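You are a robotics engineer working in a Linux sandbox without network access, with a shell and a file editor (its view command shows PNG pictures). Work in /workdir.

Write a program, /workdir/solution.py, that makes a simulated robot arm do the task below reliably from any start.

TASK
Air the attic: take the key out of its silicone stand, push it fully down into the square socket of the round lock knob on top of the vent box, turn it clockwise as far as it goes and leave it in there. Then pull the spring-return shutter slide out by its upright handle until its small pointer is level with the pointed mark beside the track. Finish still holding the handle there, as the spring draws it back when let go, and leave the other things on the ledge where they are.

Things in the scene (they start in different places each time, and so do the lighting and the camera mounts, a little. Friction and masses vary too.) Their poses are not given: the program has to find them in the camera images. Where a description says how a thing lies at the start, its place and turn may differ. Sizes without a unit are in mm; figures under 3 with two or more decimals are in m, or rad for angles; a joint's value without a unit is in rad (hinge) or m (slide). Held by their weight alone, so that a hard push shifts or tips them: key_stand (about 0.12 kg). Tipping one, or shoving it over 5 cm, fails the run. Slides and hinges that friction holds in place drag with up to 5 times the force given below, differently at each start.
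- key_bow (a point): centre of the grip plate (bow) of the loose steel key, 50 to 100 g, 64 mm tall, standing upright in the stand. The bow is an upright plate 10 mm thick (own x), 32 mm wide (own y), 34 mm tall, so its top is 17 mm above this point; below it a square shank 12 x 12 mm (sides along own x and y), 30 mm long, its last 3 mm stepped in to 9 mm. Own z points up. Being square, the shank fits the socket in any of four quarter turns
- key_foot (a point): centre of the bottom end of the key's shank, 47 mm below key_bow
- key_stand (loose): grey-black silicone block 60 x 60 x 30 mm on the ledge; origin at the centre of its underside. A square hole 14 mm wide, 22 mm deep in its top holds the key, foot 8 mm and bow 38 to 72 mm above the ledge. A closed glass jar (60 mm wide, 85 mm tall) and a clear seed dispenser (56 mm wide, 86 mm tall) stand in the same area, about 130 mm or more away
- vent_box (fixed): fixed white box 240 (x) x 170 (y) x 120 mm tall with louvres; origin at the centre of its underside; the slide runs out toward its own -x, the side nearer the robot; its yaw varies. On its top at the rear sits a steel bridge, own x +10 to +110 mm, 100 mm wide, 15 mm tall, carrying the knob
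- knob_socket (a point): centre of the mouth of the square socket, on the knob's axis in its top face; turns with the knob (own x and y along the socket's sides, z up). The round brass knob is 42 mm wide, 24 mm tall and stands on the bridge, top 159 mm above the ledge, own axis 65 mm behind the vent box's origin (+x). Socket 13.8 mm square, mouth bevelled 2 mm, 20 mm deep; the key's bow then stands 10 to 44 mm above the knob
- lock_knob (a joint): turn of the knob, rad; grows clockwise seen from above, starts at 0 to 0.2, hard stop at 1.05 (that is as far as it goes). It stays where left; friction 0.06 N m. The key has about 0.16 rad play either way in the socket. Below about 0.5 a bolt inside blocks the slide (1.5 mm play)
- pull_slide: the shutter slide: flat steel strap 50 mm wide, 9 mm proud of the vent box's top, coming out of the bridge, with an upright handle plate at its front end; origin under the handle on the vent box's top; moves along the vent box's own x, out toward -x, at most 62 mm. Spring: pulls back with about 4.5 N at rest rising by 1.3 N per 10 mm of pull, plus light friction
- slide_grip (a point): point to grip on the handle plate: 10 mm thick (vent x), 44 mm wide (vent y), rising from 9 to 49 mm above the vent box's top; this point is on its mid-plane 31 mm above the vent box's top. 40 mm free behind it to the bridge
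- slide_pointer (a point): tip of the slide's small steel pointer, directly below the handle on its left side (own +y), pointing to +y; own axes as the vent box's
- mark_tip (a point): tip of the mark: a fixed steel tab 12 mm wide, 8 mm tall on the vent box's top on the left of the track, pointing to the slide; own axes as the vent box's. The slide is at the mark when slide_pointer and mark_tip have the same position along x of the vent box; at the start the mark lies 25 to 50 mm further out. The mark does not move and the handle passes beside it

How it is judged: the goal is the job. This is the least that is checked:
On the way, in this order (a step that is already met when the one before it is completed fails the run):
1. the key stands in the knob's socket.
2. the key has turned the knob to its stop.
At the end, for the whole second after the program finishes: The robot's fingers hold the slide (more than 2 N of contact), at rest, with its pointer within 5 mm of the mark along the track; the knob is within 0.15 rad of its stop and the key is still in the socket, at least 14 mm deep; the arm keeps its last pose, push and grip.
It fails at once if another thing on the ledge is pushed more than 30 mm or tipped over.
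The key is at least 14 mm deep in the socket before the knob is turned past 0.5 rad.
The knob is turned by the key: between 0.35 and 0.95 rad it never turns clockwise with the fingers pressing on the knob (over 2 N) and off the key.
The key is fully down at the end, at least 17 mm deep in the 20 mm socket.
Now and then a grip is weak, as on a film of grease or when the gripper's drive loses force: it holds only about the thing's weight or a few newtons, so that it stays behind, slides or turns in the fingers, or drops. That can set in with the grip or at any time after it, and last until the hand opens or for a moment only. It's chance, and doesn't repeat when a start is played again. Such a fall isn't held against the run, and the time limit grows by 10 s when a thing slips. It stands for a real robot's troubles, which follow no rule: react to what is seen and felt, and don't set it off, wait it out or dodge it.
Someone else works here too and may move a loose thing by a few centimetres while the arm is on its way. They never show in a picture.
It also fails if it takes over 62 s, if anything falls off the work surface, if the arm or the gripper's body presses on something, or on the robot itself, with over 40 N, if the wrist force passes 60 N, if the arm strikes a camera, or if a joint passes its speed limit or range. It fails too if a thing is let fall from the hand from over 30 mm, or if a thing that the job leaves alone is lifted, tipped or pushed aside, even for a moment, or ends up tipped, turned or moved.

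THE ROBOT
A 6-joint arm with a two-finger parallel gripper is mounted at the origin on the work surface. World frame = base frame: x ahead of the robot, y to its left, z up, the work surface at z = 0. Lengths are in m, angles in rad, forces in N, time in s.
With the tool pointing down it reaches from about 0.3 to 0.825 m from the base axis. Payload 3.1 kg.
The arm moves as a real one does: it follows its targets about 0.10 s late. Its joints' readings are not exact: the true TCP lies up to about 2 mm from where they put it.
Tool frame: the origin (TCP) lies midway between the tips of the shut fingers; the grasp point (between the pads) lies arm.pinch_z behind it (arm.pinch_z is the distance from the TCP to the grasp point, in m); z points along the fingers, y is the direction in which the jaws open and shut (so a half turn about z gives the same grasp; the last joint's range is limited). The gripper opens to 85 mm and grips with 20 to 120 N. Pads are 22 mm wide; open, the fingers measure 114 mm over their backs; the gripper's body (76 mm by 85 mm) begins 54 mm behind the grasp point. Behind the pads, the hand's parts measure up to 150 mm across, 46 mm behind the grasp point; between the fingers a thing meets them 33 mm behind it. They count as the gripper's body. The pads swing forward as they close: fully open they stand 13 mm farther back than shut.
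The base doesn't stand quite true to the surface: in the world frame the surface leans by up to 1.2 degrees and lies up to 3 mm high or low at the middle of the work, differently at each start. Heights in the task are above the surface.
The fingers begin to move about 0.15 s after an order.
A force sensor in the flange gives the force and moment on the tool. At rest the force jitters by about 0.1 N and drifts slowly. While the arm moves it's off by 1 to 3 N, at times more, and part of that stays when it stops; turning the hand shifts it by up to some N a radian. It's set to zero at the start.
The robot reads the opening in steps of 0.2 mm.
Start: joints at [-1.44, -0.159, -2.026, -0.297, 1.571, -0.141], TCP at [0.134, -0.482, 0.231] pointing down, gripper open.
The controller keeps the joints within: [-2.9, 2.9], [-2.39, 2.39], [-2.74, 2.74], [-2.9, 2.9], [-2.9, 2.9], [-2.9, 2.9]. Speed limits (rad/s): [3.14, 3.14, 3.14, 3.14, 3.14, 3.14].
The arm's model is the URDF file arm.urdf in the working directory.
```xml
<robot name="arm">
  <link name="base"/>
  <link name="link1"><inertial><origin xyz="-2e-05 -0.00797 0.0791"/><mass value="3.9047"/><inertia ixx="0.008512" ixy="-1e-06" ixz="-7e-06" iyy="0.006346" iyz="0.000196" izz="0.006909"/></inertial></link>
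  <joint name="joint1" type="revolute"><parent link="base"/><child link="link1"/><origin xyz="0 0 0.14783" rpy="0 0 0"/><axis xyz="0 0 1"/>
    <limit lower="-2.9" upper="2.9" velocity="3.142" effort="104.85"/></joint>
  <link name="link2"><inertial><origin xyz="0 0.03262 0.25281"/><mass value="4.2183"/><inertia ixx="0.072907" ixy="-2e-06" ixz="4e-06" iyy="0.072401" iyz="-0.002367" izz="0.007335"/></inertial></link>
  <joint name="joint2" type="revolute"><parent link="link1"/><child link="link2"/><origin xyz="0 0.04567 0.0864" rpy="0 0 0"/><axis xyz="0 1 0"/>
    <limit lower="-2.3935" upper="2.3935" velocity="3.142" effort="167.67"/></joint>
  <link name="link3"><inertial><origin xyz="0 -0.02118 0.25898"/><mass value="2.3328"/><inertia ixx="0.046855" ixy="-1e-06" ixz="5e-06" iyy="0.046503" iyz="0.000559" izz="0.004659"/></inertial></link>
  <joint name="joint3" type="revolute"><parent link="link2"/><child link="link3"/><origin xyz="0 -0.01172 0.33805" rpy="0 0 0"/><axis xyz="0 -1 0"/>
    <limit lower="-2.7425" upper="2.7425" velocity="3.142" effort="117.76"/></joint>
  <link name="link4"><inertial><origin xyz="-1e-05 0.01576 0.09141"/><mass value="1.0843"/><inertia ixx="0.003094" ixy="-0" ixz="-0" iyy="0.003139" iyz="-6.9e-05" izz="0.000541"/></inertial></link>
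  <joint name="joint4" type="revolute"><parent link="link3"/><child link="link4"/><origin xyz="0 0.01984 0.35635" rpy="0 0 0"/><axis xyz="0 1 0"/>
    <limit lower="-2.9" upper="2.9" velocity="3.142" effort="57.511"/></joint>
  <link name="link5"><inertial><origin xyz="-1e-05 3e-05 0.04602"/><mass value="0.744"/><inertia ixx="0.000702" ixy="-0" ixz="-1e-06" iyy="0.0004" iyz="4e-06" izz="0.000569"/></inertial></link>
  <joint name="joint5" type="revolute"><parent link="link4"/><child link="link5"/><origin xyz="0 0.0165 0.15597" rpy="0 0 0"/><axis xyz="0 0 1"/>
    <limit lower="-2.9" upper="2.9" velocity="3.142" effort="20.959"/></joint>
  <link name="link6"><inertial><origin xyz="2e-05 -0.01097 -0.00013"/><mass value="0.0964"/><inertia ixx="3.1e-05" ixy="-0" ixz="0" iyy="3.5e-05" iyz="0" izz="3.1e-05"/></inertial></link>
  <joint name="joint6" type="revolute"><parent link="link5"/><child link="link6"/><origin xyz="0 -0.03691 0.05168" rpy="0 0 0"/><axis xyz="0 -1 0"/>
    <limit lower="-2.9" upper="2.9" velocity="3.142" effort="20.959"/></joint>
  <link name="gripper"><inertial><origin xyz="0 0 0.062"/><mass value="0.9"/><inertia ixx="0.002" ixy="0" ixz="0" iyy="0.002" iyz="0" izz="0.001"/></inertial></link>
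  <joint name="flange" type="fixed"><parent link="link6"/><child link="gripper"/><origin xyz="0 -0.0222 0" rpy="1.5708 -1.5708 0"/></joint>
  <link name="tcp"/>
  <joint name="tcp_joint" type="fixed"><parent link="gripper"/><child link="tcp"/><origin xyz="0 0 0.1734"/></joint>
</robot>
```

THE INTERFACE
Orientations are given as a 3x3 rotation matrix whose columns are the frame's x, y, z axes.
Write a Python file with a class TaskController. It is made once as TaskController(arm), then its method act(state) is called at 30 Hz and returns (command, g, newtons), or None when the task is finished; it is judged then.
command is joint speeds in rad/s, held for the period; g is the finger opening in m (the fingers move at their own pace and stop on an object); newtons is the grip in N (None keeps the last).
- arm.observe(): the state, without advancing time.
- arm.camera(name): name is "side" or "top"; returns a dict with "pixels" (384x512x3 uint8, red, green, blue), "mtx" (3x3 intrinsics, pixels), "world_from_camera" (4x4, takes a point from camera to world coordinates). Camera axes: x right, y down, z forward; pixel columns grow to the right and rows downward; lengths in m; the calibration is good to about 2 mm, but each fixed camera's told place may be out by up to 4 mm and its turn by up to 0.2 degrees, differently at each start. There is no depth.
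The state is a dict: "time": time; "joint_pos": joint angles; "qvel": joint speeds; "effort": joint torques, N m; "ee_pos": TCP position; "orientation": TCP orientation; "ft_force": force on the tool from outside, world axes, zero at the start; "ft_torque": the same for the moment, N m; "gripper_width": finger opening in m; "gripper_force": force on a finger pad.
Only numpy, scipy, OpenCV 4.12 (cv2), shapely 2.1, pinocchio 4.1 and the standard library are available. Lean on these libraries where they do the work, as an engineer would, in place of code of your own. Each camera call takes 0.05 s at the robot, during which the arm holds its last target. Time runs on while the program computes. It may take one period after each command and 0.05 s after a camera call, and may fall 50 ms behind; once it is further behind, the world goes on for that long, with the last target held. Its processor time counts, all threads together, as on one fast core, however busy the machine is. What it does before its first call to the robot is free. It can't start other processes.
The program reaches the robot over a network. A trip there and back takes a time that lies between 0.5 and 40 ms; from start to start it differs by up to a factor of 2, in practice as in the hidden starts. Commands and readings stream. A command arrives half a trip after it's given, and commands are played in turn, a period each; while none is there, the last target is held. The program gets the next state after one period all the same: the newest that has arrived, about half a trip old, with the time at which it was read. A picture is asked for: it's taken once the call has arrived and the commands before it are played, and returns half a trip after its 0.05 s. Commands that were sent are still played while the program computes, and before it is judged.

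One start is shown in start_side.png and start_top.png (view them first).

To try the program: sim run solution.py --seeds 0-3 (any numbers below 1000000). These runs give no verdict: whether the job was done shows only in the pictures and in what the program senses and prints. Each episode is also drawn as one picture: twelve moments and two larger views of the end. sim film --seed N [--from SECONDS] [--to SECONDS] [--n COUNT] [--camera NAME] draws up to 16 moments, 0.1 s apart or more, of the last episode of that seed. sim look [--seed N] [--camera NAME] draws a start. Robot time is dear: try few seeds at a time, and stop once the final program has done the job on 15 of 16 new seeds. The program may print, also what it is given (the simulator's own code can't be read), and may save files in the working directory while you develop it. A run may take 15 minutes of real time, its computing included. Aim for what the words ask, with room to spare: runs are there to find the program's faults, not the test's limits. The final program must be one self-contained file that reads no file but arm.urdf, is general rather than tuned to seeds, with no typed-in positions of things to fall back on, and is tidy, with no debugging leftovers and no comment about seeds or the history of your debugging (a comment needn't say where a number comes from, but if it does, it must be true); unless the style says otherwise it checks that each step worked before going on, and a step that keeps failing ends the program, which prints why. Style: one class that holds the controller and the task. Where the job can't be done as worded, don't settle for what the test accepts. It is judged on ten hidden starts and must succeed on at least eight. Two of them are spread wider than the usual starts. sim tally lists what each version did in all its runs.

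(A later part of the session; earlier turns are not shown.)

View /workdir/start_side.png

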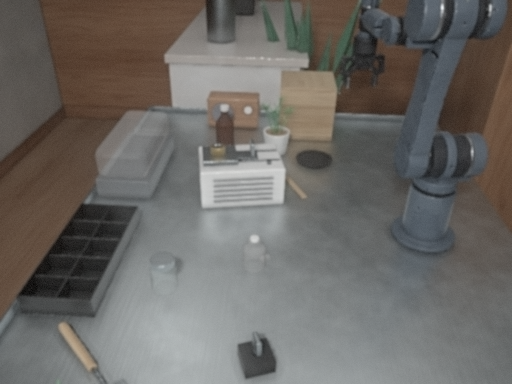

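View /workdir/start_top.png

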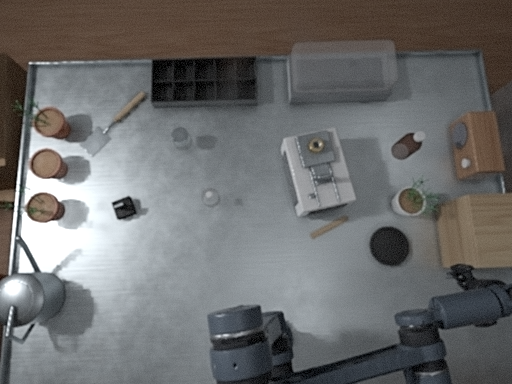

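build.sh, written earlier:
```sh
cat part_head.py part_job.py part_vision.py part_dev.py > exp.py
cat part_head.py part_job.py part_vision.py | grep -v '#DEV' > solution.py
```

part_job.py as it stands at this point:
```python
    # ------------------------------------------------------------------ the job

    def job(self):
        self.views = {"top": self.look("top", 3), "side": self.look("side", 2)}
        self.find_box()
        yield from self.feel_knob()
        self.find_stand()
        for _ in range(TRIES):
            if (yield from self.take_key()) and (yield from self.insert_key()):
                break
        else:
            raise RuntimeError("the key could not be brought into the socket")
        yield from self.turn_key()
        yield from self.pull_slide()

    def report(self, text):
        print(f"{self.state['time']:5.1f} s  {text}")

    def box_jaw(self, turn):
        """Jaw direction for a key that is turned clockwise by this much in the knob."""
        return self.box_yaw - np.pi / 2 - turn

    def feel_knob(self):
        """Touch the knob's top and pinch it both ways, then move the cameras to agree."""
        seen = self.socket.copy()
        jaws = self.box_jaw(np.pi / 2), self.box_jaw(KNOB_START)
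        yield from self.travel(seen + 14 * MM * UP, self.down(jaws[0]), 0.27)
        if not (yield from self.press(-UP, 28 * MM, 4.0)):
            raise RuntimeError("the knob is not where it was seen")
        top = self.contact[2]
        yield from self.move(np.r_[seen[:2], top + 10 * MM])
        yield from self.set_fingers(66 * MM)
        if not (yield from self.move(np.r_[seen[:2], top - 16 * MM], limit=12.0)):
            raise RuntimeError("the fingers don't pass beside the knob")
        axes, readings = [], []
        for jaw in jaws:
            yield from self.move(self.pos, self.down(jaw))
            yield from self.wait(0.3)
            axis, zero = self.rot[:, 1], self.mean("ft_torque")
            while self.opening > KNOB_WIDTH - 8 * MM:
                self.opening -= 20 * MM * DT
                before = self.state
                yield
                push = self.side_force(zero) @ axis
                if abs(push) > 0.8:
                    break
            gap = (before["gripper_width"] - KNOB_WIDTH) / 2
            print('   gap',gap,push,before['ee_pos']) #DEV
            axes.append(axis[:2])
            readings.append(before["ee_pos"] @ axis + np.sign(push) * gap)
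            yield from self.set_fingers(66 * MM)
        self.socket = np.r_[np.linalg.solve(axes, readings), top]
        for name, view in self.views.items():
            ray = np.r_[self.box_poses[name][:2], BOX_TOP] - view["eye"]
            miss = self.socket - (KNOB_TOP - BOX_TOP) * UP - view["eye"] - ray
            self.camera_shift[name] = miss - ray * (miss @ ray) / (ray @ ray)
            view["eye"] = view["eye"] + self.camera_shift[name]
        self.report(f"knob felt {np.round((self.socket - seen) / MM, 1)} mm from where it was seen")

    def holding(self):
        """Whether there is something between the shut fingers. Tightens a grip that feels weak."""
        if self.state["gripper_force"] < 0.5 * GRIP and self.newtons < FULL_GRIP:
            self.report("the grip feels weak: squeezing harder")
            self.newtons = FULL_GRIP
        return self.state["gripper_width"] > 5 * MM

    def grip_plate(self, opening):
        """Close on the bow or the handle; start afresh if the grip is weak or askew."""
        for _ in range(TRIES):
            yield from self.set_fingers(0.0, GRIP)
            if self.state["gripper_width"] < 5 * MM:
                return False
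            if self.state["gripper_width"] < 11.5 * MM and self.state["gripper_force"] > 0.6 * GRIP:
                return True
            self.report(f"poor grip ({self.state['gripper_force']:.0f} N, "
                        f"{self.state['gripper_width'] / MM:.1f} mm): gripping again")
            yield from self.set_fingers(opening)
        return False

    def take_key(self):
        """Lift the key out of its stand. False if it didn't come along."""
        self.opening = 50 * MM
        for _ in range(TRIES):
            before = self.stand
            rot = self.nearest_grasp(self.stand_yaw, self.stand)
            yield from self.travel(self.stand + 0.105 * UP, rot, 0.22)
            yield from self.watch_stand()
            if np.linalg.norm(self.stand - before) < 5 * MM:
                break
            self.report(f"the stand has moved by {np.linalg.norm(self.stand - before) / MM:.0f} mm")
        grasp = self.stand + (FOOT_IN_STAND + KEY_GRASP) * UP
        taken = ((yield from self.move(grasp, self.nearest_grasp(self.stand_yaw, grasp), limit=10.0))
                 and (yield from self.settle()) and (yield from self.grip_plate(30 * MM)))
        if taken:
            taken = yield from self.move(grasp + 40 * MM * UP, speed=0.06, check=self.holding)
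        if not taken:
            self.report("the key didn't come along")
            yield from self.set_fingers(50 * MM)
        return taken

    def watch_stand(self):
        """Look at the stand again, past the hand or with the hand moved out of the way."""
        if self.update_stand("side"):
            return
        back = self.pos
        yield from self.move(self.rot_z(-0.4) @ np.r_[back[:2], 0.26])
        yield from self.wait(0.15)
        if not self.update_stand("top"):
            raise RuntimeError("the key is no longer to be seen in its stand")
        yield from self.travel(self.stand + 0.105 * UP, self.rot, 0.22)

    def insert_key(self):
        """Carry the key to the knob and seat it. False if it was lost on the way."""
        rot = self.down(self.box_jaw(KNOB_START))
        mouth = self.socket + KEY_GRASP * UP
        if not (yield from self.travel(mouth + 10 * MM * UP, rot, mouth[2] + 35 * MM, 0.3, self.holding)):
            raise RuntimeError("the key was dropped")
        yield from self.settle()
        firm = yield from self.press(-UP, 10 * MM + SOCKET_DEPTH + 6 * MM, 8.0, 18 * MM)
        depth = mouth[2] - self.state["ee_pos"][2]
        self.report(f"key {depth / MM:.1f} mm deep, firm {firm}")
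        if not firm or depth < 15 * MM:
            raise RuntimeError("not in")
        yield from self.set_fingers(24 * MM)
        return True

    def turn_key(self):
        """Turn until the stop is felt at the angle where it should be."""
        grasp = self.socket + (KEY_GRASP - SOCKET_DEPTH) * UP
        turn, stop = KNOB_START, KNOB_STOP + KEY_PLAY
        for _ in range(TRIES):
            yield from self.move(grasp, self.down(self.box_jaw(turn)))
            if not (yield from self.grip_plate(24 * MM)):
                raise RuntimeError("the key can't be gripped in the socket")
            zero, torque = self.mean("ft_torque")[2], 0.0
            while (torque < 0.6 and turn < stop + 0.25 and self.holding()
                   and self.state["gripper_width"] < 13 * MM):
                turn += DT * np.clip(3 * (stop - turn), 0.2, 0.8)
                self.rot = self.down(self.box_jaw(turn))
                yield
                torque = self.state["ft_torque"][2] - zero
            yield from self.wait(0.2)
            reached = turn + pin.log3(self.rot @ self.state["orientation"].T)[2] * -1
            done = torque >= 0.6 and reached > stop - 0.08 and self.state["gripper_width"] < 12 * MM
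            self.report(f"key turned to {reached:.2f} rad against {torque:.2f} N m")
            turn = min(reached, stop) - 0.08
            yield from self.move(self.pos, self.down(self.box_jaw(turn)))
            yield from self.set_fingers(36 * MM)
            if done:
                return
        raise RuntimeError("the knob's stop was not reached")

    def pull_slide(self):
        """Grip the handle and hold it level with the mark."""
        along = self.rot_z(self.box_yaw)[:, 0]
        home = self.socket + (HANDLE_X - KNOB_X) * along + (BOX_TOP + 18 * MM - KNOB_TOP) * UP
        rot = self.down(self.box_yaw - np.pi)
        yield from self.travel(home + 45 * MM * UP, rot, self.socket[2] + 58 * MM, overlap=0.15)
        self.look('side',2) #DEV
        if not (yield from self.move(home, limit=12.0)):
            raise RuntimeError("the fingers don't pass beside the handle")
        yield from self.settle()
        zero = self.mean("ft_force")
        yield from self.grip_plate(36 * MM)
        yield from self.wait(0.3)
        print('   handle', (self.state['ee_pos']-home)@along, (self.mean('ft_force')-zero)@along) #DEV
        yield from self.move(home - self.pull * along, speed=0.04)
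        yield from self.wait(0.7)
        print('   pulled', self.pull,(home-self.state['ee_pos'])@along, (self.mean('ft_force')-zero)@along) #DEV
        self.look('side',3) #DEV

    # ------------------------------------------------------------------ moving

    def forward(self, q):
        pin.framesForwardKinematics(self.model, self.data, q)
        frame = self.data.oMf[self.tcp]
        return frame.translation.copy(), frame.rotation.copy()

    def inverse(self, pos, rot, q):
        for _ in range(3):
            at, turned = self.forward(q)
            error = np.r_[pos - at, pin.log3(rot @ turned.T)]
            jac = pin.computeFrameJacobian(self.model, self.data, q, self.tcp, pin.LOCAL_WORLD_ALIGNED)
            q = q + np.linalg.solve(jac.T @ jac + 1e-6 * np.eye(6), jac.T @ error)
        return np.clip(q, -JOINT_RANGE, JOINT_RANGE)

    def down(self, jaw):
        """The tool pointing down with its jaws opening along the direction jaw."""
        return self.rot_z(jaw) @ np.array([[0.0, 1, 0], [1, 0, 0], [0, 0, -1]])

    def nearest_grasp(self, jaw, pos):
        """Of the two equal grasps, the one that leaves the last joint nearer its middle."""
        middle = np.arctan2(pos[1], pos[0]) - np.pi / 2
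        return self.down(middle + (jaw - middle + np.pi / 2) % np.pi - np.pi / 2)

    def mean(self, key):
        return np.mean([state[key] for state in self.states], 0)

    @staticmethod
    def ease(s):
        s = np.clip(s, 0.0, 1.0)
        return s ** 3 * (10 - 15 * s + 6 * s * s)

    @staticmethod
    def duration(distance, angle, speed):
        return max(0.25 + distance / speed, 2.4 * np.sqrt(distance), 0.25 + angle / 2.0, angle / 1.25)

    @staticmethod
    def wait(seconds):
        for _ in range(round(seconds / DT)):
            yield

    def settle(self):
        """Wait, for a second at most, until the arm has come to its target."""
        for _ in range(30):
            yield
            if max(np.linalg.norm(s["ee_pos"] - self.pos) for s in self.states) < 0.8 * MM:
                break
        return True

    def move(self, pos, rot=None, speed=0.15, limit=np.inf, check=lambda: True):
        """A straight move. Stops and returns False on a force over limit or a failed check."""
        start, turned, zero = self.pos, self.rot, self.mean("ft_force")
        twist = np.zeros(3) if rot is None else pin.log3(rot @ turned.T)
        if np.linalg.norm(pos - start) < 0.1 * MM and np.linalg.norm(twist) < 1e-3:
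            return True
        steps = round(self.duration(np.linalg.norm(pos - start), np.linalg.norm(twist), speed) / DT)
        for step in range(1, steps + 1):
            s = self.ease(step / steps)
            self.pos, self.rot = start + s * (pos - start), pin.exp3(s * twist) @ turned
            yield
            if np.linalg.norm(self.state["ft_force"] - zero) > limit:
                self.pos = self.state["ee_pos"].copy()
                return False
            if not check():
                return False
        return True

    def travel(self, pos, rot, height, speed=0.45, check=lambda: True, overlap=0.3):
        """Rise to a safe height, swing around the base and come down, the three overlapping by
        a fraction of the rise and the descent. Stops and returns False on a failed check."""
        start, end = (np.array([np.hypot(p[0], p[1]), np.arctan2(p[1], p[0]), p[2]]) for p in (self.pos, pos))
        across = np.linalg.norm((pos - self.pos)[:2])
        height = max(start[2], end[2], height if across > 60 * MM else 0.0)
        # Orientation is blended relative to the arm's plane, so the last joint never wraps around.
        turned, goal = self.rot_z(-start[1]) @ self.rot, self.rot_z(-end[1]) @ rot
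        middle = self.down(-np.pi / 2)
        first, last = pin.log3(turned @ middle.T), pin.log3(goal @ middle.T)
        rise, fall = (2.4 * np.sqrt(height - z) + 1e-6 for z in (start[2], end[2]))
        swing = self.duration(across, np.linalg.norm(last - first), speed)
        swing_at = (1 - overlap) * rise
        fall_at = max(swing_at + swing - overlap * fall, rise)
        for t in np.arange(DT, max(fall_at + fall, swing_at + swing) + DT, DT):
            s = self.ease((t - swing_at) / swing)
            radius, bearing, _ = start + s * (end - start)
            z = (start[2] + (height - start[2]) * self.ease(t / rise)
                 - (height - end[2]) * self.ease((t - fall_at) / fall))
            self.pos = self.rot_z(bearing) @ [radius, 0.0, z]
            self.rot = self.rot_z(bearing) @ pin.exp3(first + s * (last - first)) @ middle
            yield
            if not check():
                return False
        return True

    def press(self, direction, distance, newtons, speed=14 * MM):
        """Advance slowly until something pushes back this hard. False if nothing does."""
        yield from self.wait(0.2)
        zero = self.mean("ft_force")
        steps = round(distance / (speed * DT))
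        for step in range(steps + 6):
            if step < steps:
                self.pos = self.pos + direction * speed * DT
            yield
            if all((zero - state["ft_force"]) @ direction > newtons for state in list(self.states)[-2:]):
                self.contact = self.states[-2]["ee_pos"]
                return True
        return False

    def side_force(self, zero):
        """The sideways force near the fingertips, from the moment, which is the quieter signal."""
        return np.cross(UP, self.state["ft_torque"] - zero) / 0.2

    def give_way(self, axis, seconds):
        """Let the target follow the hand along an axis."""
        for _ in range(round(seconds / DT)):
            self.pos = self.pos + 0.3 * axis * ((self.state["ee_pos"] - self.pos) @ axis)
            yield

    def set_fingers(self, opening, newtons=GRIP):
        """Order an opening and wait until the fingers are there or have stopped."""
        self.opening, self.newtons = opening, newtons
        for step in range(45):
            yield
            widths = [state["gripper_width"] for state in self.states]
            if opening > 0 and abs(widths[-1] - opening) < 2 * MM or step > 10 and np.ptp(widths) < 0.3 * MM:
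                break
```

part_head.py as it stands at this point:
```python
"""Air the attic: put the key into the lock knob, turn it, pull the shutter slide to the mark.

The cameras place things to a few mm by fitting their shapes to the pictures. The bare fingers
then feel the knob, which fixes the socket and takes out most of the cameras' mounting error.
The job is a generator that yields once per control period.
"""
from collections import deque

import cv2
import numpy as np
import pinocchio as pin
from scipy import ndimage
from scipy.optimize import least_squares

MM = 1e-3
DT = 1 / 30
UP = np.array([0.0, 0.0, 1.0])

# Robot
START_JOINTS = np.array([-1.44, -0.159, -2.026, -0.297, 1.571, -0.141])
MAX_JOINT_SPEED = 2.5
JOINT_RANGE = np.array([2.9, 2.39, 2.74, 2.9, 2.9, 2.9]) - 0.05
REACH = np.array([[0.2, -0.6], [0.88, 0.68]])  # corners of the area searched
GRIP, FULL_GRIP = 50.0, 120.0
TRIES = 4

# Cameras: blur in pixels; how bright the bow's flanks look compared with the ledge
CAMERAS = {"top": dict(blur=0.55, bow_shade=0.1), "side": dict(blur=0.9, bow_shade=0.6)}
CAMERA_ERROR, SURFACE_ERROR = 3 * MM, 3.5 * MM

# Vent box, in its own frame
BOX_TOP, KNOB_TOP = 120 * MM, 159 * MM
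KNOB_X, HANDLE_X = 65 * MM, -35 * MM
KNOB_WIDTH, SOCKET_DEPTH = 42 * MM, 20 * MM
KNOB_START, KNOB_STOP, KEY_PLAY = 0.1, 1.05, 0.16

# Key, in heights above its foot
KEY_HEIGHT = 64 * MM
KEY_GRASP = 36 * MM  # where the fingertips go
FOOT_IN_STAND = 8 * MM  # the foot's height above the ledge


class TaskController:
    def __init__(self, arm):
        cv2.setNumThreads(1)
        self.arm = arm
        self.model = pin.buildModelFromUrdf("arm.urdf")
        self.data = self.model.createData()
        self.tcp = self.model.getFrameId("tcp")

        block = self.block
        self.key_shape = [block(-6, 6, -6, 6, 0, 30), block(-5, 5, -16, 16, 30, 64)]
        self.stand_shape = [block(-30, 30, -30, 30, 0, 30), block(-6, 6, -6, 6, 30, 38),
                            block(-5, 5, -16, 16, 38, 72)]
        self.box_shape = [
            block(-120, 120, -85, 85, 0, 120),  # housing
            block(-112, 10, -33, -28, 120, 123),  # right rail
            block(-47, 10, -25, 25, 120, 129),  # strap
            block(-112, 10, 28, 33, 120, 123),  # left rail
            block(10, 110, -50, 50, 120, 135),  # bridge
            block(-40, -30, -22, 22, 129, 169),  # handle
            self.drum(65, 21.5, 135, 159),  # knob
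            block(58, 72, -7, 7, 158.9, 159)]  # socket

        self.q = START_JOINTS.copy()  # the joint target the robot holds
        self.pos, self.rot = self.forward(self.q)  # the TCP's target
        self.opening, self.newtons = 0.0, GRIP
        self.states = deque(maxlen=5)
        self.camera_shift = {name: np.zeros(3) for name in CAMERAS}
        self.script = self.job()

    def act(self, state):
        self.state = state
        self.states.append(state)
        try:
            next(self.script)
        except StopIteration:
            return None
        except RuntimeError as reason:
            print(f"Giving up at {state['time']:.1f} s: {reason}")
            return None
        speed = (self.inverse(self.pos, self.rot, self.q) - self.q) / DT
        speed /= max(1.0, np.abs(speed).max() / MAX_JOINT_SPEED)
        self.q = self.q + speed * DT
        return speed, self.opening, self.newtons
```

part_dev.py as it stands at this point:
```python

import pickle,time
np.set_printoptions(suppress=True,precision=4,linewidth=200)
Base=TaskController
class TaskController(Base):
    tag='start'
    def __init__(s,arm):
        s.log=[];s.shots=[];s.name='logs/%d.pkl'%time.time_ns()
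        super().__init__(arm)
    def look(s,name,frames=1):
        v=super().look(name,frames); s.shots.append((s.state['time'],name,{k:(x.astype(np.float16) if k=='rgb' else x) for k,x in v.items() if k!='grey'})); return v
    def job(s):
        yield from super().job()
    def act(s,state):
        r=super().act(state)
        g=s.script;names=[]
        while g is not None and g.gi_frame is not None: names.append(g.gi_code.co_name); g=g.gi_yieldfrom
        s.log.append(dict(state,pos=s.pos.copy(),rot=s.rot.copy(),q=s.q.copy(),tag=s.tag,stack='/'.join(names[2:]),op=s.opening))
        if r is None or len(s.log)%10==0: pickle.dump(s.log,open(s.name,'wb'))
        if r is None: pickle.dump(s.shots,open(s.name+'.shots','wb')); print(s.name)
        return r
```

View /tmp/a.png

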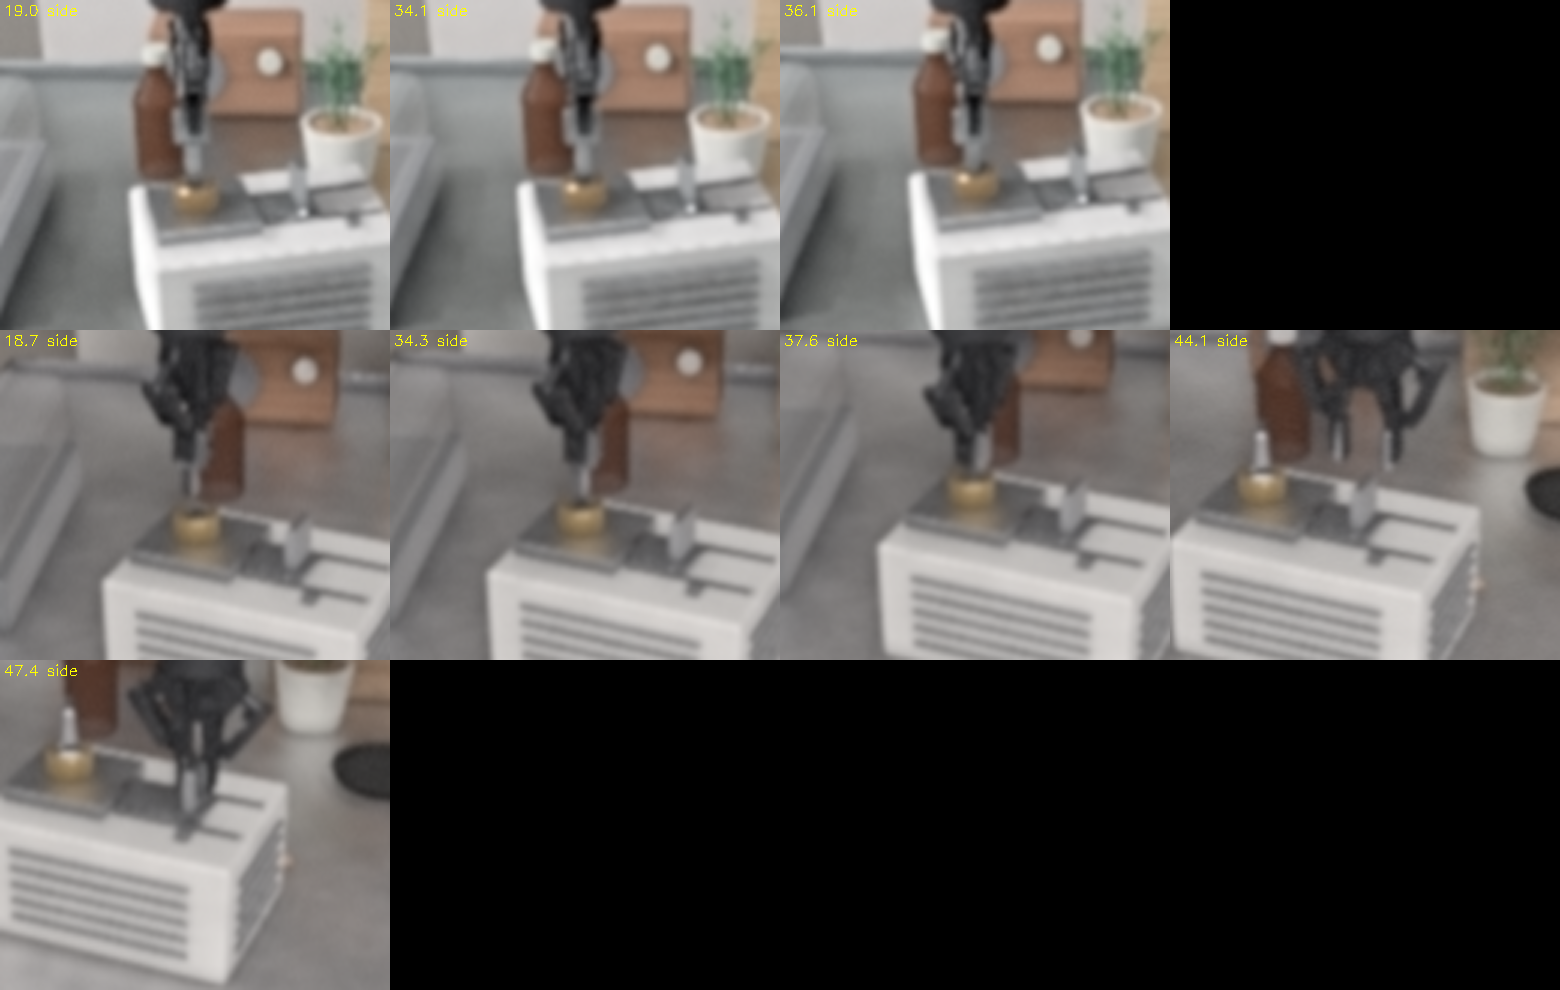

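```bash
cd /workdir; cat exp.py > exp3.py; cat >> exp3.py <<'E'
    def insert_key(s):
        rot=s.down(s.box_jaw(KNOB_START)); mouth=s.socket+KEY_GRASP*UP
        a,b,_=s.rot_z(s.box_yaw-.1).T
        C=mouth-.0056*a+.0008*b-.0029*UP
        yield from s.travel(C+.008*UP,rot,mouth[2]+.035,.3,s.holding)
        for da,db in [(0,1.4),(0,2.0),(0,3.0),(0,3.9),(0,5),(0,-1.6),(0,-3.3),(1.5,0),(-1.5,0),(3.3,0),(-3.3,0)]:
            yield from s.move(C+.007*UP+(a*da+b*db)*1e-3); yield from s.settle(); yield from s.wait(.2)
            z=s.mean('ft_force');t=s.mean('ft_torque')
            f=yield from s.press(-UP,.016,3.,.012); c=s.contact-C
            yield from s.wait(.25); F=s.mean('ft_force')-z; e=s.state['ee_pos']-C
            print(da,db,f,np.round([c@a*1e3,c@b*1e3,c[2]*1e3],1),np.round([e@a*1e3,e@b*1e3,e[2]*1e3],1),np.round([F@a,F@b,F[2]],1),round(s.state['time'],1))
            yield from s.move(s.pos+.012*UP)
        raise RuntimeError('done')
E
sim run exp3.py --seeds 0 | grep -v stand
```

```text
seed 0: ran (51.71 s, 0.5 s of it while the program computed)
  peaks (forces smoothed over 0.04 s; joint_speed as a share of its limit): {'wrist_N': 17.74, 'joint_speed': 0.74}
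  printed:
    box [ 0.5781 -0.0857  0.158 ] [array([ 0.5791, -0.0862, -0.2909]), array([ 0.5763, -0.0814, -0.2685])] [-0.061 -0.061] [1.0734 3.5967]
       gap 0.002429999999999998 -0.9189815662855858 [ 0.5779 -0.0859  0.1429]
       gap 0.0027599999999999986 1.9316146477118132 [ 0.5774 -0.0873  0.1428]
     10.6 s  knob felt [ 0.9 -5.1  1.2] mm from where it was seen
    0 1.4 True [ 0.3  1.5 -2. ] [ 0.9  1.5 -2.2] [-1.2 -0.7  6.8] 21.3
    0 2.0 True [ 0.2  2.1 -1.9] [ 0.9  2.1 -2.1] [-0.8 -0.7  7. ] 24.5
    0 3.0 True [ 0.7  3.2 -0. ] [ 1.5  3.2 -0.2] [-0.6 -0.4  8.2] 27.1
    0 3.9 True [0.8 4.  0. ] [ 1.5  4.1 -0.1] [-1.6  0.1  9.1] 30.0
    0 5 True [0.8 5.1 0. ] [ 1.5  5.2 -0.1] [-1.9 -0.2  9.2] 33.1
    0 -1.6 True [ 0.5 -1.7 -2.2] [ 1.  -1.6 -2.6] [-2.7 -0.9  8.4] 35.8
    0 -3.3 True [ 0.4 -3.5 -0.1] [ 1.2 -3.4 -0.4] [ 0.1 -0.4  7.1] 38.4
    1.5 0 True [ 2.1  0.1 -2.2] [ 2.5  0.2 -2.3] [-5.  -0.8 10.2] 41.1
    -1.5 0 True [-1.2  0.2 -2. ] [-1.1 -0.8 -4.1] [3.  0.7 1.2] 43.9
    3.3 0 True [ 3.9  0.3 -0.2] [ 4.6  0.1 -0.2] [-1.3  1.1  8.4] 47.0
    -3.3 0 True [-2.9 -0.  -0.1] [-2.7 -0.6 -1.9] [ 2.2 -0.4  3.1] 50.1
    Giving up at 50.4 s: done
    logs/1799215706540508706.pkl
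seed 0 drawn, picture: /workdir/pics/film_28_0.png
1 run
```

```bash
cd /workdir; python - <<'E'
s=open('part_job.py').read()
tail=s[s.index("    # ------------------------------------------------------------------ moving"):]
a=tail.index("    def give_way");b=tail.index("    def set_fingers")
tail=tail[:a]+tail[b:]
tail=tail.replace('''        return True

    def move(''','''
    def move(''')
job='''    # ------------------------------------------------------------------ the job

    def job(self):
        self.views = {"top": self.look("top", 3), "side": self.look("side", 2)}
        self.find_box()
        yield from self.feel_knob()
        self.find_stand()
        for _ in range(TRIES):
            if (yield from self.take_key()) and (yield from self.insert_key()):
                break
        else:
            raise RuntimeError("the key could not be brought into the socket")
        yield from self.turn_key()
        yield from self.pull_slide()

    def report(self, text):
        print(f"{self.state['time']:5.1f} s  {text}")

    def over_knob(self, turn):
        """The hand's orientation for a key that is turned clockwise by this much in the knob."""
        return self.down(self.box_yaw - np.pi / 2 - turn)

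    def feel_knob(self):
        """Touch the knob's top and two of its sides, then move the cameras toward agreeing."""
        seen = self.socket.copy()
        yield from self.travel(seen + 14 * MM * UP, self.over_knob(np.pi / 2), 0.27)
        top = yield from self.touch_down(28 * MM)
        if top is None:
            raise RuntimeError("the knob is not where it was seen")
        yield from self.move(np.r_[seen[:2], top + 10 * MM])
        yield from self.set_fingers(70 * MM)
        if not (yield from self.move(np.r_[seen[:2], top - 17 * MM], limit=12.0)):
            raise RuntimeError("the fingers don't pass beside the knob")
        axes, readings = [], []
        for turn in (np.pi / 2, KNOB_START):
            yield from self.move(self.pos, self.over_knob(turn))
            axes.append(self.rot[:2, 1])
            readings.append((yield from self.feel_centre()))
        self.socket = np.r_[np.linalg.solve(axes, readings), top]
        self.report(f"knob felt {np.round((self.socket - seen) / MM, 1)} mm from where it was seen")
        for name, view in self.views.items():
            ray = np.r_[self.box_poses[name][:2], BOX_TOP] - view["eye"]
            miss = self.socket - (KNOB_TOP - BOX_TOP) * UP - view["eye"] - ray
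            # Only part of the miss is the camera's and recurs elsewhere on the ledge.
            self.camera_shift[name] = 0.6 * (miss - ray * (miss @ ray) / (ray @ ray))
            view["eye"] = view["eye"] + self.camera_shift[name]

    def feel_centre(self):
        """Close slowly until one finger meets the knob: its centre along the jaws' direction."""
        yield from self.wait(0.2)
        axis, zero, wide = self.rot[:, 1], self.mean("ft_torque"), self.opening
        while self.opening > KNOB_WIDTH - 6 * MM:
            self.opening -= 22 * MM * DT
            yield
            push = self.side_force(zero) @ axis
            if abs(push) > 0.8 or self.state["gripper_force"] > 5.0:
                break
        else:
            raise RuntimeError("the fingers don't meet the knob")
        gap = max(self.state["gripper_width"] - KNOB_WIDTH - 0.5 * MM, 0.0) / 2
        centre = self.state["ee_pos"] @ axis + np.sign(push) * gap
        print('   gap',gap,push,self.state['gripper_force']) #DEV
        yield from self.set_fingers(wide)
        return centre

    def holding(self):
        """Whether there is something between the shut fingers. Tightens a grip that feels weak."""
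        if self.state["gripper_force"] < 0.5 * GRIP and self.newtons < FULL_GRIP:
            self.report("the grip feels weak: squeezing harder")
            self.newtons = FULL_GRIP
        return self.state["gripper_width"] > 5 * MM

    def grip_plate(self, opening):
        """Close on the bow or the handle; start afresh if the grip is weak or askew."""
        for _ in range(TRIES):
            yield from self.set_fingers(0.0, GRIP)
            width, force = self.state["gripper_width"], self.state["gripper_force"]
            if width < 5 * MM:
                return False
            if width < 12.5 * MM and force > 0.6 * GRIP:
                return True
            self.report(f"poor grip ({force:.0f} N at {width / MM:.1f} mm): gripping again")
            yield from self.set_fingers(opening)
        return False

    def take_key(self):
        """Lift the key out of its stand, centred in the hand. False if it didn't come along."""
        self.opening = 62 * MM
        for _ in range(TRIES):
            before = self.stand
            yield from self.travel(self.stand + HOVER * UP, self.nearest_grasp(self.stand_yaw + np.pi / 2), 0.23)
            yield from self.watch_stand()
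            if np.linalg.norm(self.stand - before) < 5 * MM:
                break
            self.report(f"the stand has moved by {np.linalg.norm(self.stand - before) / MM:.0f} mm")
        grasp = self.stand + (FOOT_IN_STAND + KEY_GRASP) * UP
        if (yield from self.move(grasp, limit=10.0)):
            yield from self.settle()
            # A light pinch across the bow's width puts the key on the hand's axis.
            yield from self.set_fingers(0.0, 20.0)
            centred = abs(self.state["gripper_width"] - BOW_WIDTH) < 3 * MM
            print('   cross',self.state['gripper_width'],self.state['gripper_force'],self.state['ee_pos']-grasp) #DEV
            yield from self.set_fingers(48 * MM, 20.0)
            if centred:
                yield from self.move(grasp, self.nearest_grasp(self.stand_yaw))
                yield from self.settle()
                if ((yield from self.grip_plate(30 * MM))
                        and (yield from self.move(grasp + 40 * MM * UP, speed=0.06, check=self.holding))):
                    return True
        self.report("the key didn't come along")
        yield from self.set_fingers(62 * MM)
        return False

    def watch_stand(self):
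        """Look at the stand again, past the hand or with the hand moved out of the way."""
        if self.update_stand("side"):
            return
        rot = self.rot
        yield from self.travel(self.rot_z(-0.45) @ np.r_[self.pos[:2], 0.27], rot, 0.27)
        yield from self.wait(0.15)
        if not self.update_stand("top"):
            raise RuntimeError("the key is no longer to be seen in its stand")
        yield from self.travel(self.stand + HOVER * UP, rot, 0.23)

    def insert_key(self):
        """Carry the key to the knob and seat it. False if it was lost on the way."""
        mouth = self.socket + KEY_GRASP * UP
        mouth = mouth + self.dev_offset #DEV
        if not (yield from self.travel(mouth + 32 * MM * UP, self.over_knob(KNOB_START), mouth[2] + 40 * MM,
                                       0.3, self.holding)):
            raise RuntimeError("the key was dropped")
        yield from self.move(mouth + 7 * MM * UP, speed=0.05, limit=5.0)
        yield from self.settle()
        seated = yield from self.seat_key(mouth)
        if not seated:
            raise RuntimeError("not in")
        self.pos = self.state["ee_pos"].copy()
        yield from self.set_fingers(24 * MM)
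        return True

    def seat_key(self, mouth):
        """Lower the key, spiralling wherever it stalls short of the bottom. mouth is the TCP's
        place with the foot in the socket's mouth. True once the key is firmly down."""
        force_zero, torque_zero = self.mean("ft_force"), self.mean("ft_torque")
        rot, centre, z = self.rot, self.pos[:2], self.pos[2]
        stalled_at, search = None, 0.0
        for _ in range(round(8 / DT)):
            yield
            at = self.state["ee_pos"]
            depth = mouth[2] - at[2]
            stalled = ((self.mean("ft_force") - force_zero)[2] > 3.5
                       and self.states[0]["ee_pos"][2] - at[2] < 0.3 * MM)
            if stalled and depth > SOCKET_DEPTH - 6 * MM:
                self.report(f"key seated, {depth / MM:.1f} mm down")
                print('   seat offset',(at-mouth)*1e3) #DEV
                return True
            if search > 3.5 or depth > SOCKET_DEPTH + 9 * MM or not self.holding():
                break
            if stalled_at is None and stalled:
                stalled_at = at[2]
                print('   stalled',self.state['time'],(at-mouth)*1e3) #DEV
            elif stalled_at is not None and stalled_at - at[2] > 1.2 * MM:
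                centre, stalled_at, search = at[:2], None, 0.0
                print('   dropped',self.state['time'],(at-mouth)*1e3) #DEV
            if stalled_at is not None:
                search += DT
            side = self.side_force(torque_zero)[:2]
            centre = centre + 1.0 * MM * DT * (side - np.clip(side, -4.0, 4.0))
            radius, phase = min(4 * search, 1.2 + 1.2 * search) * MM, 5.5 * search
            # The target leads the hand by a fixed distance, which sets both speed and push.
            z = max(z - 20 * MM * DT, at[2] - 2.2 * MM)
            self.pos = np.r_[centre + radius * np.array([np.cos(phase), np.sin(phase)]), z]
            self.rot = self.rot_z(0.09 * np.sin(9.0 * search)) @ rot
        self.rot = rot
        return False

    def turn_key(self):
        """Turn until the stop is felt at the angle where it should be."""
        grasp = self.socket + (KEY_GRASP - SOCKET_DEPTH) * UP
        turn, stop = KNOB_START, KNOB_STOP + KEY_PLAY
        for _ in range(TRIES):
            yield from self.move(grasp, self.over_knob(turn))
            yield from self.settle()
            if not (yield from self.grip_plate(24 * MM)):
                raise RuntimeError("the key can't be gripped in the socket")
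            zero, torque = self.mean("ft_torque")[2], 0.0
            while (torque < STOP_TORQUE and turn < stop + 0.4 and self.holding()
                   and self.state["gripper_width"] < 13 * MM):
                turn += DT * (0.8 if turn < stop else 0.35)
                self.rot = self.over_knob(turn)
                yield
                torque = self.state["ft_torque"][2] - zero
            yield from self.wait(0.2)
            reached = turn + pin.log3(self.rot @ self.state["orientation"].T)[2]
            done = torque >= STOP_TORQUE and reached > stop and self.state["gripper_width"] < 12 * MM
            self.report(f"key turned to {reached:.2f} rad against {torque:.2f} N m")
            turn = min(reached, stop) - 0.08
            yield from self.move(self.pos, self.over_knob(turn))
            yield from self.set_fingers(36 * MM)
            if done:
                return
        raise RuntimeError("the knob's stop was not reached")

    def pull_slide(self):
        """Grip the handle and hold it level with the mark."""
        outward = -self.rot_z(self.box_yaw)[:, 0]
        home = self.socket + (KNOB_X - HANDLE_X) * outward + (BOX_TOP + 18 * MM - KNOB_TOP) * UP
        yield from self.travel(home + 45 * MM * UP, self.down(self.box_yaw - np.pi),
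                               self.socket[2] + 58 * MM, overlap=0.15)
        self.look('side',2) #DEV
        if not (yield from self.move(home, limit=12.0)):
            raise RuntimeError("the fingers don't pass beside the handle")
        yield from self.settle()
        zero = self.mean("ft_force")
        if not (yield from self.grip_plate(36 * MM)):
            raise RuntimeError("the handle can't be gripped")
        print('   handle', (self.state['ee_pos']-home)@outward, (self.mean('ft_force')-zero)@outward) #DEV
        if not (yield from self.move(home + self.pull * outward, speed=0.04, limit=32.0)):
            raise RuntimeError("the slide is blocked")
        for _ in range(2 * TRIES):
            yield from self.wait(0.4)
            short = self.pull - (self.state["ee_pos"] - home) @ outward
            if abs(short) < 0.8 * MM:
                break
            self.pos = self.pos + 0.8 * short * outward
        print('   pulled', self.pull,short, (self.mean('ft_force')-zero)@outward) #DEV
        self.look('side',3) #DEV

'''
a=tail.index("    def press(");b=tail.index("    def side_force")
tail=tail[:a]+'''    def touch_down(self, distance):
        """Lower slowly until something pushes back: the TCP's height there, or None."""
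        yield from self.wait(0.2)
        zero, floor = self.mean("ft_force")[2], self.pos[2] - distance
        while self.pos[2] > floor:
            self.pos = self.pos - 14 * MM * DT * UP
            yield
            if min(self.states[i]["ft_force"][2] for i in (-1, -2)) - zero > 3.0:
                return self.state["ee_pos"][2]
        return None

'''+tail[b:]
tail=tail.replace('def nearest_grasp(self, jaw, pos):','def nearest_grasp(self, jaw):').replace('np.arctan2(pos[1], pos[0]) - np.pi / 2','np.arctan2(self.stand[1], self.stand[0]) - np.pi / 2').replace("Of the two equal grasps,","Of two equal grasps at the stand,")
open('part_job.py','w').write(job+tail)
s=open('part_head.py').read()
s=s.replace("GRIP, FULL_GRIP = 50.0","GRIP, FULL_GRIP = 70.0").replace("KEY_GRASP = 36","BOW_WIDTH = 32 * MM\nHOVER = 0.12\nSTOP_TORQUE = 0.6\nKEY_GRASP = 36")
open('part_head.py','w').write(s)
s=open('part_dev.py').read()
s=s.replace("    tag='start'","    tag='start';dev_offset=np.zeros(3)")
open('part_dev.py','w').write(s)
E
sh build.sh; sim run exp.py --seeds 0-5 | grep -v ' stand \[\['
```

```text
seed 0: ran (40.1 s, 0.41 s of it while the program computed)
  peaks (forces smoothed over 0.04 s; joint_speed as a share of its limit): {'wrist_N': 23.68, 'joint_speed': 0.74}
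  printed:
    box [ 0.5781 -0.0857  0.158 ] [array([ 0.5791, -0.0862, -0.2909]), array([ 0.5763, -0.0814, -0.2685])] [-0.061 -0.061] [1.0734 3.5967]
       gap 0.0017674999999999985 -2.0760401737243086 1.0477149789221585
       gap 0.002179999999999998 2.566142361762345 1.2306134338723496
     10.6 s  knob felt [ 0.4 -4.6  1.2] mm from where it was seen
       stand [0.3382 0.2852 0.0019] {'top': array([-0.0019, -0.0013]), 'side': array([0.002 , 0.0038])}
       cross 0.03201 24.045924099191325 [0.0001 0.0005 0.0003]
       stalled 23.65 [ 1.063  -0.0683 -4.0441]
       dropped 26.4833 [-1.3984  0.2978 -5.2655]
     27.6 s  key seated, 23.9 mm down
       seat offset [ -1.663    0.7242 -23.8567]
     29.6 s  the grip feels weak: squeezing harder
     30.3 s  key turned to 0.57 rad against 0.09 N m
     33.3 s  key turned to 1.46 rad against 0.63 N m
       handle -0.000148032394089007 -3.123993632841927
       pulled 0.026000000000000002 0.00048697440468684766 -9.353048625005648
    logs/1799215894169155539.pkl
seed 1: ran (35.82 s, 0.62 s of it while the program computed)
  peaks (forces smoothed over 0.04 s; joint_speed as a share of its limit): {'wrist_N': 18.36, 'joint_speed': 0.74}
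  printed:
    box [ 0.5586 -0.132   0.1594] [array([ 0.5571, -0.1318,  0.2709]), array([ 0.5604, -0.1342,  0.2683])] [-0.079 -0.08 ] [0.8729 2.6694]
       gap 0.0010249999999999984 -1.5626347341514537 0.782338622957468
       gap 0.0083675 0.8737074084488674 0.4537323396652937
     10.3 s  knob felt [ 3.5 -9.4 -2.5] mm from where it was seen
       stand [ 0.5089  0.3297 -0.0007] {'top': array([0.0003, 0.0006]), 'side': array([ 0.    , -0.0015])}
       cross 0.031515 24.238050878047943 [ 0.0002 -0.0003  0.0001]
     24.0 s  key seated, 19.6 mm down
       seat offset [  1.3713   1.2533 -19.5867]
     28.2 s  key turned to 1.43 rad against 0.63 N m
       handle -0.000404721254749453 -3.9741413154723446
       pulled 0.04475356911971792 0.00023032545628416667 -11.444519162294483
    logs/1799215894169239858.pkl
seed 2: ran (39.62 s, 0.45 s of it while the program computed)
  peaks (forces smoothed over 0.04 s; joint_speed as a share of its limit): {'wrist_N': 33.99, 'joint_speed': 0.74}
  printed:
    box [ 0.6721 -0.1791  0.1559] [array([ 0.6712, -0.1799, -0.2307]), array([ 0.6696, -0.1672, -0.2506])] [-0.069 -0.067] [1.2504 3.3872]
       gap 0.0025099999999999983 4.978744102827971 2.426159307360649
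       gap 0.005479999999999999 2.4373654767497346 0.7686756004113704
     10.4 s  knob felt [-4.3 -5.8 -1.2] mm from where it was seen
       stand [ 0.3803  0.2709 -0.0011] {'top': array([0.0004, 0.0009]), 'side': array([-0.0003, -0.0025])}
       cross 0.031515 25.073757469654083 [-0.0003  0.0002 -0.0001]
     17.2 s  the grip feels weak: squeezing harder
       stalled 22.6583 [ 0.8115 -0.3661 -6.3415]
       dropped 24.4917 [-0.5903 -1.4346 -7.5816]
       stalled 24.5583 [-0.626  -1.5087 -7.6738]
       dropped 26.5583 [-1.1603 -1.3163 -9.0353]
       stalled 26.6917 [-0.7125 -1.2586 -9.0722]
       dropped 27.525 [ -2.4752   0.0074 -11.0725]
     28.5 s  key seated, 25.8 mm down
       seat offset [ -1.9279   0.2551 -25.8422]
     32.7 s  key turned to 1.43 rad against 0.63 N m
       handle 0.0004709861913140567 20.932544841757462
       pulled 0.03253924471690543 0.0005325535932562062 -8.979799140472654
    logs/1799215894461626557.pkl
seed 3: ran (43.75 s, 0.8 s of it while the program computed)
  peaks (forces smoothed over 0.04 s; joint_speed as a share of its limit): {'wrist_N': 24.82, 'joint_speed': 0.74}
  printed:
    box [ 0.6535 -0.2106  0.1607] [array([ 0.6548, -0.2103,  0.0542]), array([ 0.6543, -0.2174,  0.0225])] [-0.082 -0.083] [0.9153 0.3508]
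       gap 0.0010249999999999984 -1.003667231780715 0.563083371380344
       gap 0.0010249999999999984 1.0215774429230446 0.5009351269109175
     11.4 s  knob felt [ 1.  -2.5 -3.1] mm from where it was seen
       stand [ 0.4156  0.1758 -0.0033] {'top': array([0.001 , 0.0021]), 'side': array([-0.0001, -0.0084])}
       cross 0.03201 22.29023569088895 [-0.0001  0.0001 -0.    ]
     18.2 s  the grip feels weak: squeezing harder
     18.8 s  the key didn't come along
       cross 0.03168 24.131994545459747 [-0.0002  0.0008 -0.0001]
       stalled 30.3917 [ 0.3809 -0.4082 -1.9727]
       dropped 31.925 [-2.9782 -0.2327 -3.5173]
     32.9 s  key seated, 19.9 mm down
       seat offset [ -1.0781  -0.3569 -19.9311]
     36.5 s  key turned to 1.40 rad against 0.65 N m
       handle -0.00031521584463851997 -4.2061138366756
       pulled 0.047277066525667544 0.0003144947144534116 -11.92089062157591
    logs/1799215894186550887.pkl
seed 4: ran (36.78 s, 0.62 s of it while the program computed)
  peaks (forces smoothed over 0.04 s; joint_speed as a share of its limit): {'wrist_N': 20.52, 'joint_speed': 0.74}
  printed:
    box [ 0.6298 -0.1741  0.1576] [array([ 0.627 , -0.1743, -0.2439]), array([ 0.6313, -0.1701, -0.2344])] [-0.067 -0.066] [1.1738 2.6853]
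       gap 0.002179999999999998 -2.3553994400826648 1.2202697969041765
       gap 3.4999999999997056e-05 -0.07914528996833704 8.702298626303673
     10.8 s  knob felt [ 1.8 -1.9  2.4] mm from where it was seen
       stand [ 0.5461  0.4583 -0.001 ] {'top': array([0.    , 0.0011]), 'side': array([ 0.0005, -0.0019])}
       cross 0.03201 23.36031683589681 [0.0001 0.0002 0.0002]
       stalled 23.4583 [ 0.3643  0.0664 -3.6468]
       dropped 24.9917 [-3.4359  2.4356 -7.374 ]
     26.0 s  key seated, 21.5 mm down
       seat offset [ -1.5259   1.5697 -21.5075]
     29.9 s  key turned to 1.42 rad against 0.60 N m
       handle -0.00029794321898867377 -5.098297340899139
       pulled 0.03130415497558796 0.00045067842070040803 -9.95153593578245
    logs/1799215933154355755.pkl
seed 5: ran (41.27 s, 0.8 s of it while the program computed)
  peaks (forces smoothed over 0.04 s; joint_speed as a share of its limit): {'wrist_N': 25.22, 'joint_speed': 0.74}
  printed:
    box [0.6283 0.0183 0.1572] [array([ 0.6262,  0.0175, -0.1223]), array([ 0.6287,  0.0233, -0.1291])] [-0.083 -0.084] [1.0606 1.0196]
       gap 0.0006949999999999979 -2.1736412810598105 1.3177035469561815
       gap 0.002179999999999998 0.9085016122025852 0.310026747174561
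     11.4 s  knob felt [ 0.2 -4.1 -0.7] mm from where it was seen
       stand [0.5363 0.3158 0.0006] {'top': array([-0.0004, -0.0005]), 'side': array([0.    , 0.0012])}
       cross 0.03267 21.27646119100973 [0.0001 0.0002 0.0002]
       stalled 23.5417 [ 0.8987 -0.1434 -3.5711]
       dropped 26.5083 [-2.1176 -1.2954 -5.9047]
       stalled 26.6417 [-1.7706 -1.2265 -5.77  ]
       dropped 29.3417 [-5.214   1.4365 -8.1937]
     30.3 s  key seated, 23.4 mm down
       seat offset [ -2.5532   0.9853 -23.3711]
     33.9 s  key turned to 1.46 rad against 0.62 N m
       handle -0.0003878050111423339 -4.753020927365066
       pulled 0.048490145041336766 0.0005890136463269774 -11.81050279533662
    logs/1799215945912093610.pkl
seed 0 drawn, picture: /workdir/pics/film_34_0.png
seed 1 drawn, picture: /workdir/pics/film_34_1.png
seed 2 drawn, picture: /workdir/pics/film_34_2.png
seed 3 drawn, picture: /workdir/pics/film_34_3.png
seed 4 drawn, picture: /workdir/pics/film_34_4.png
seed 5 drawn, picture: /workdir/pics/film_34_5.png
6 run
```

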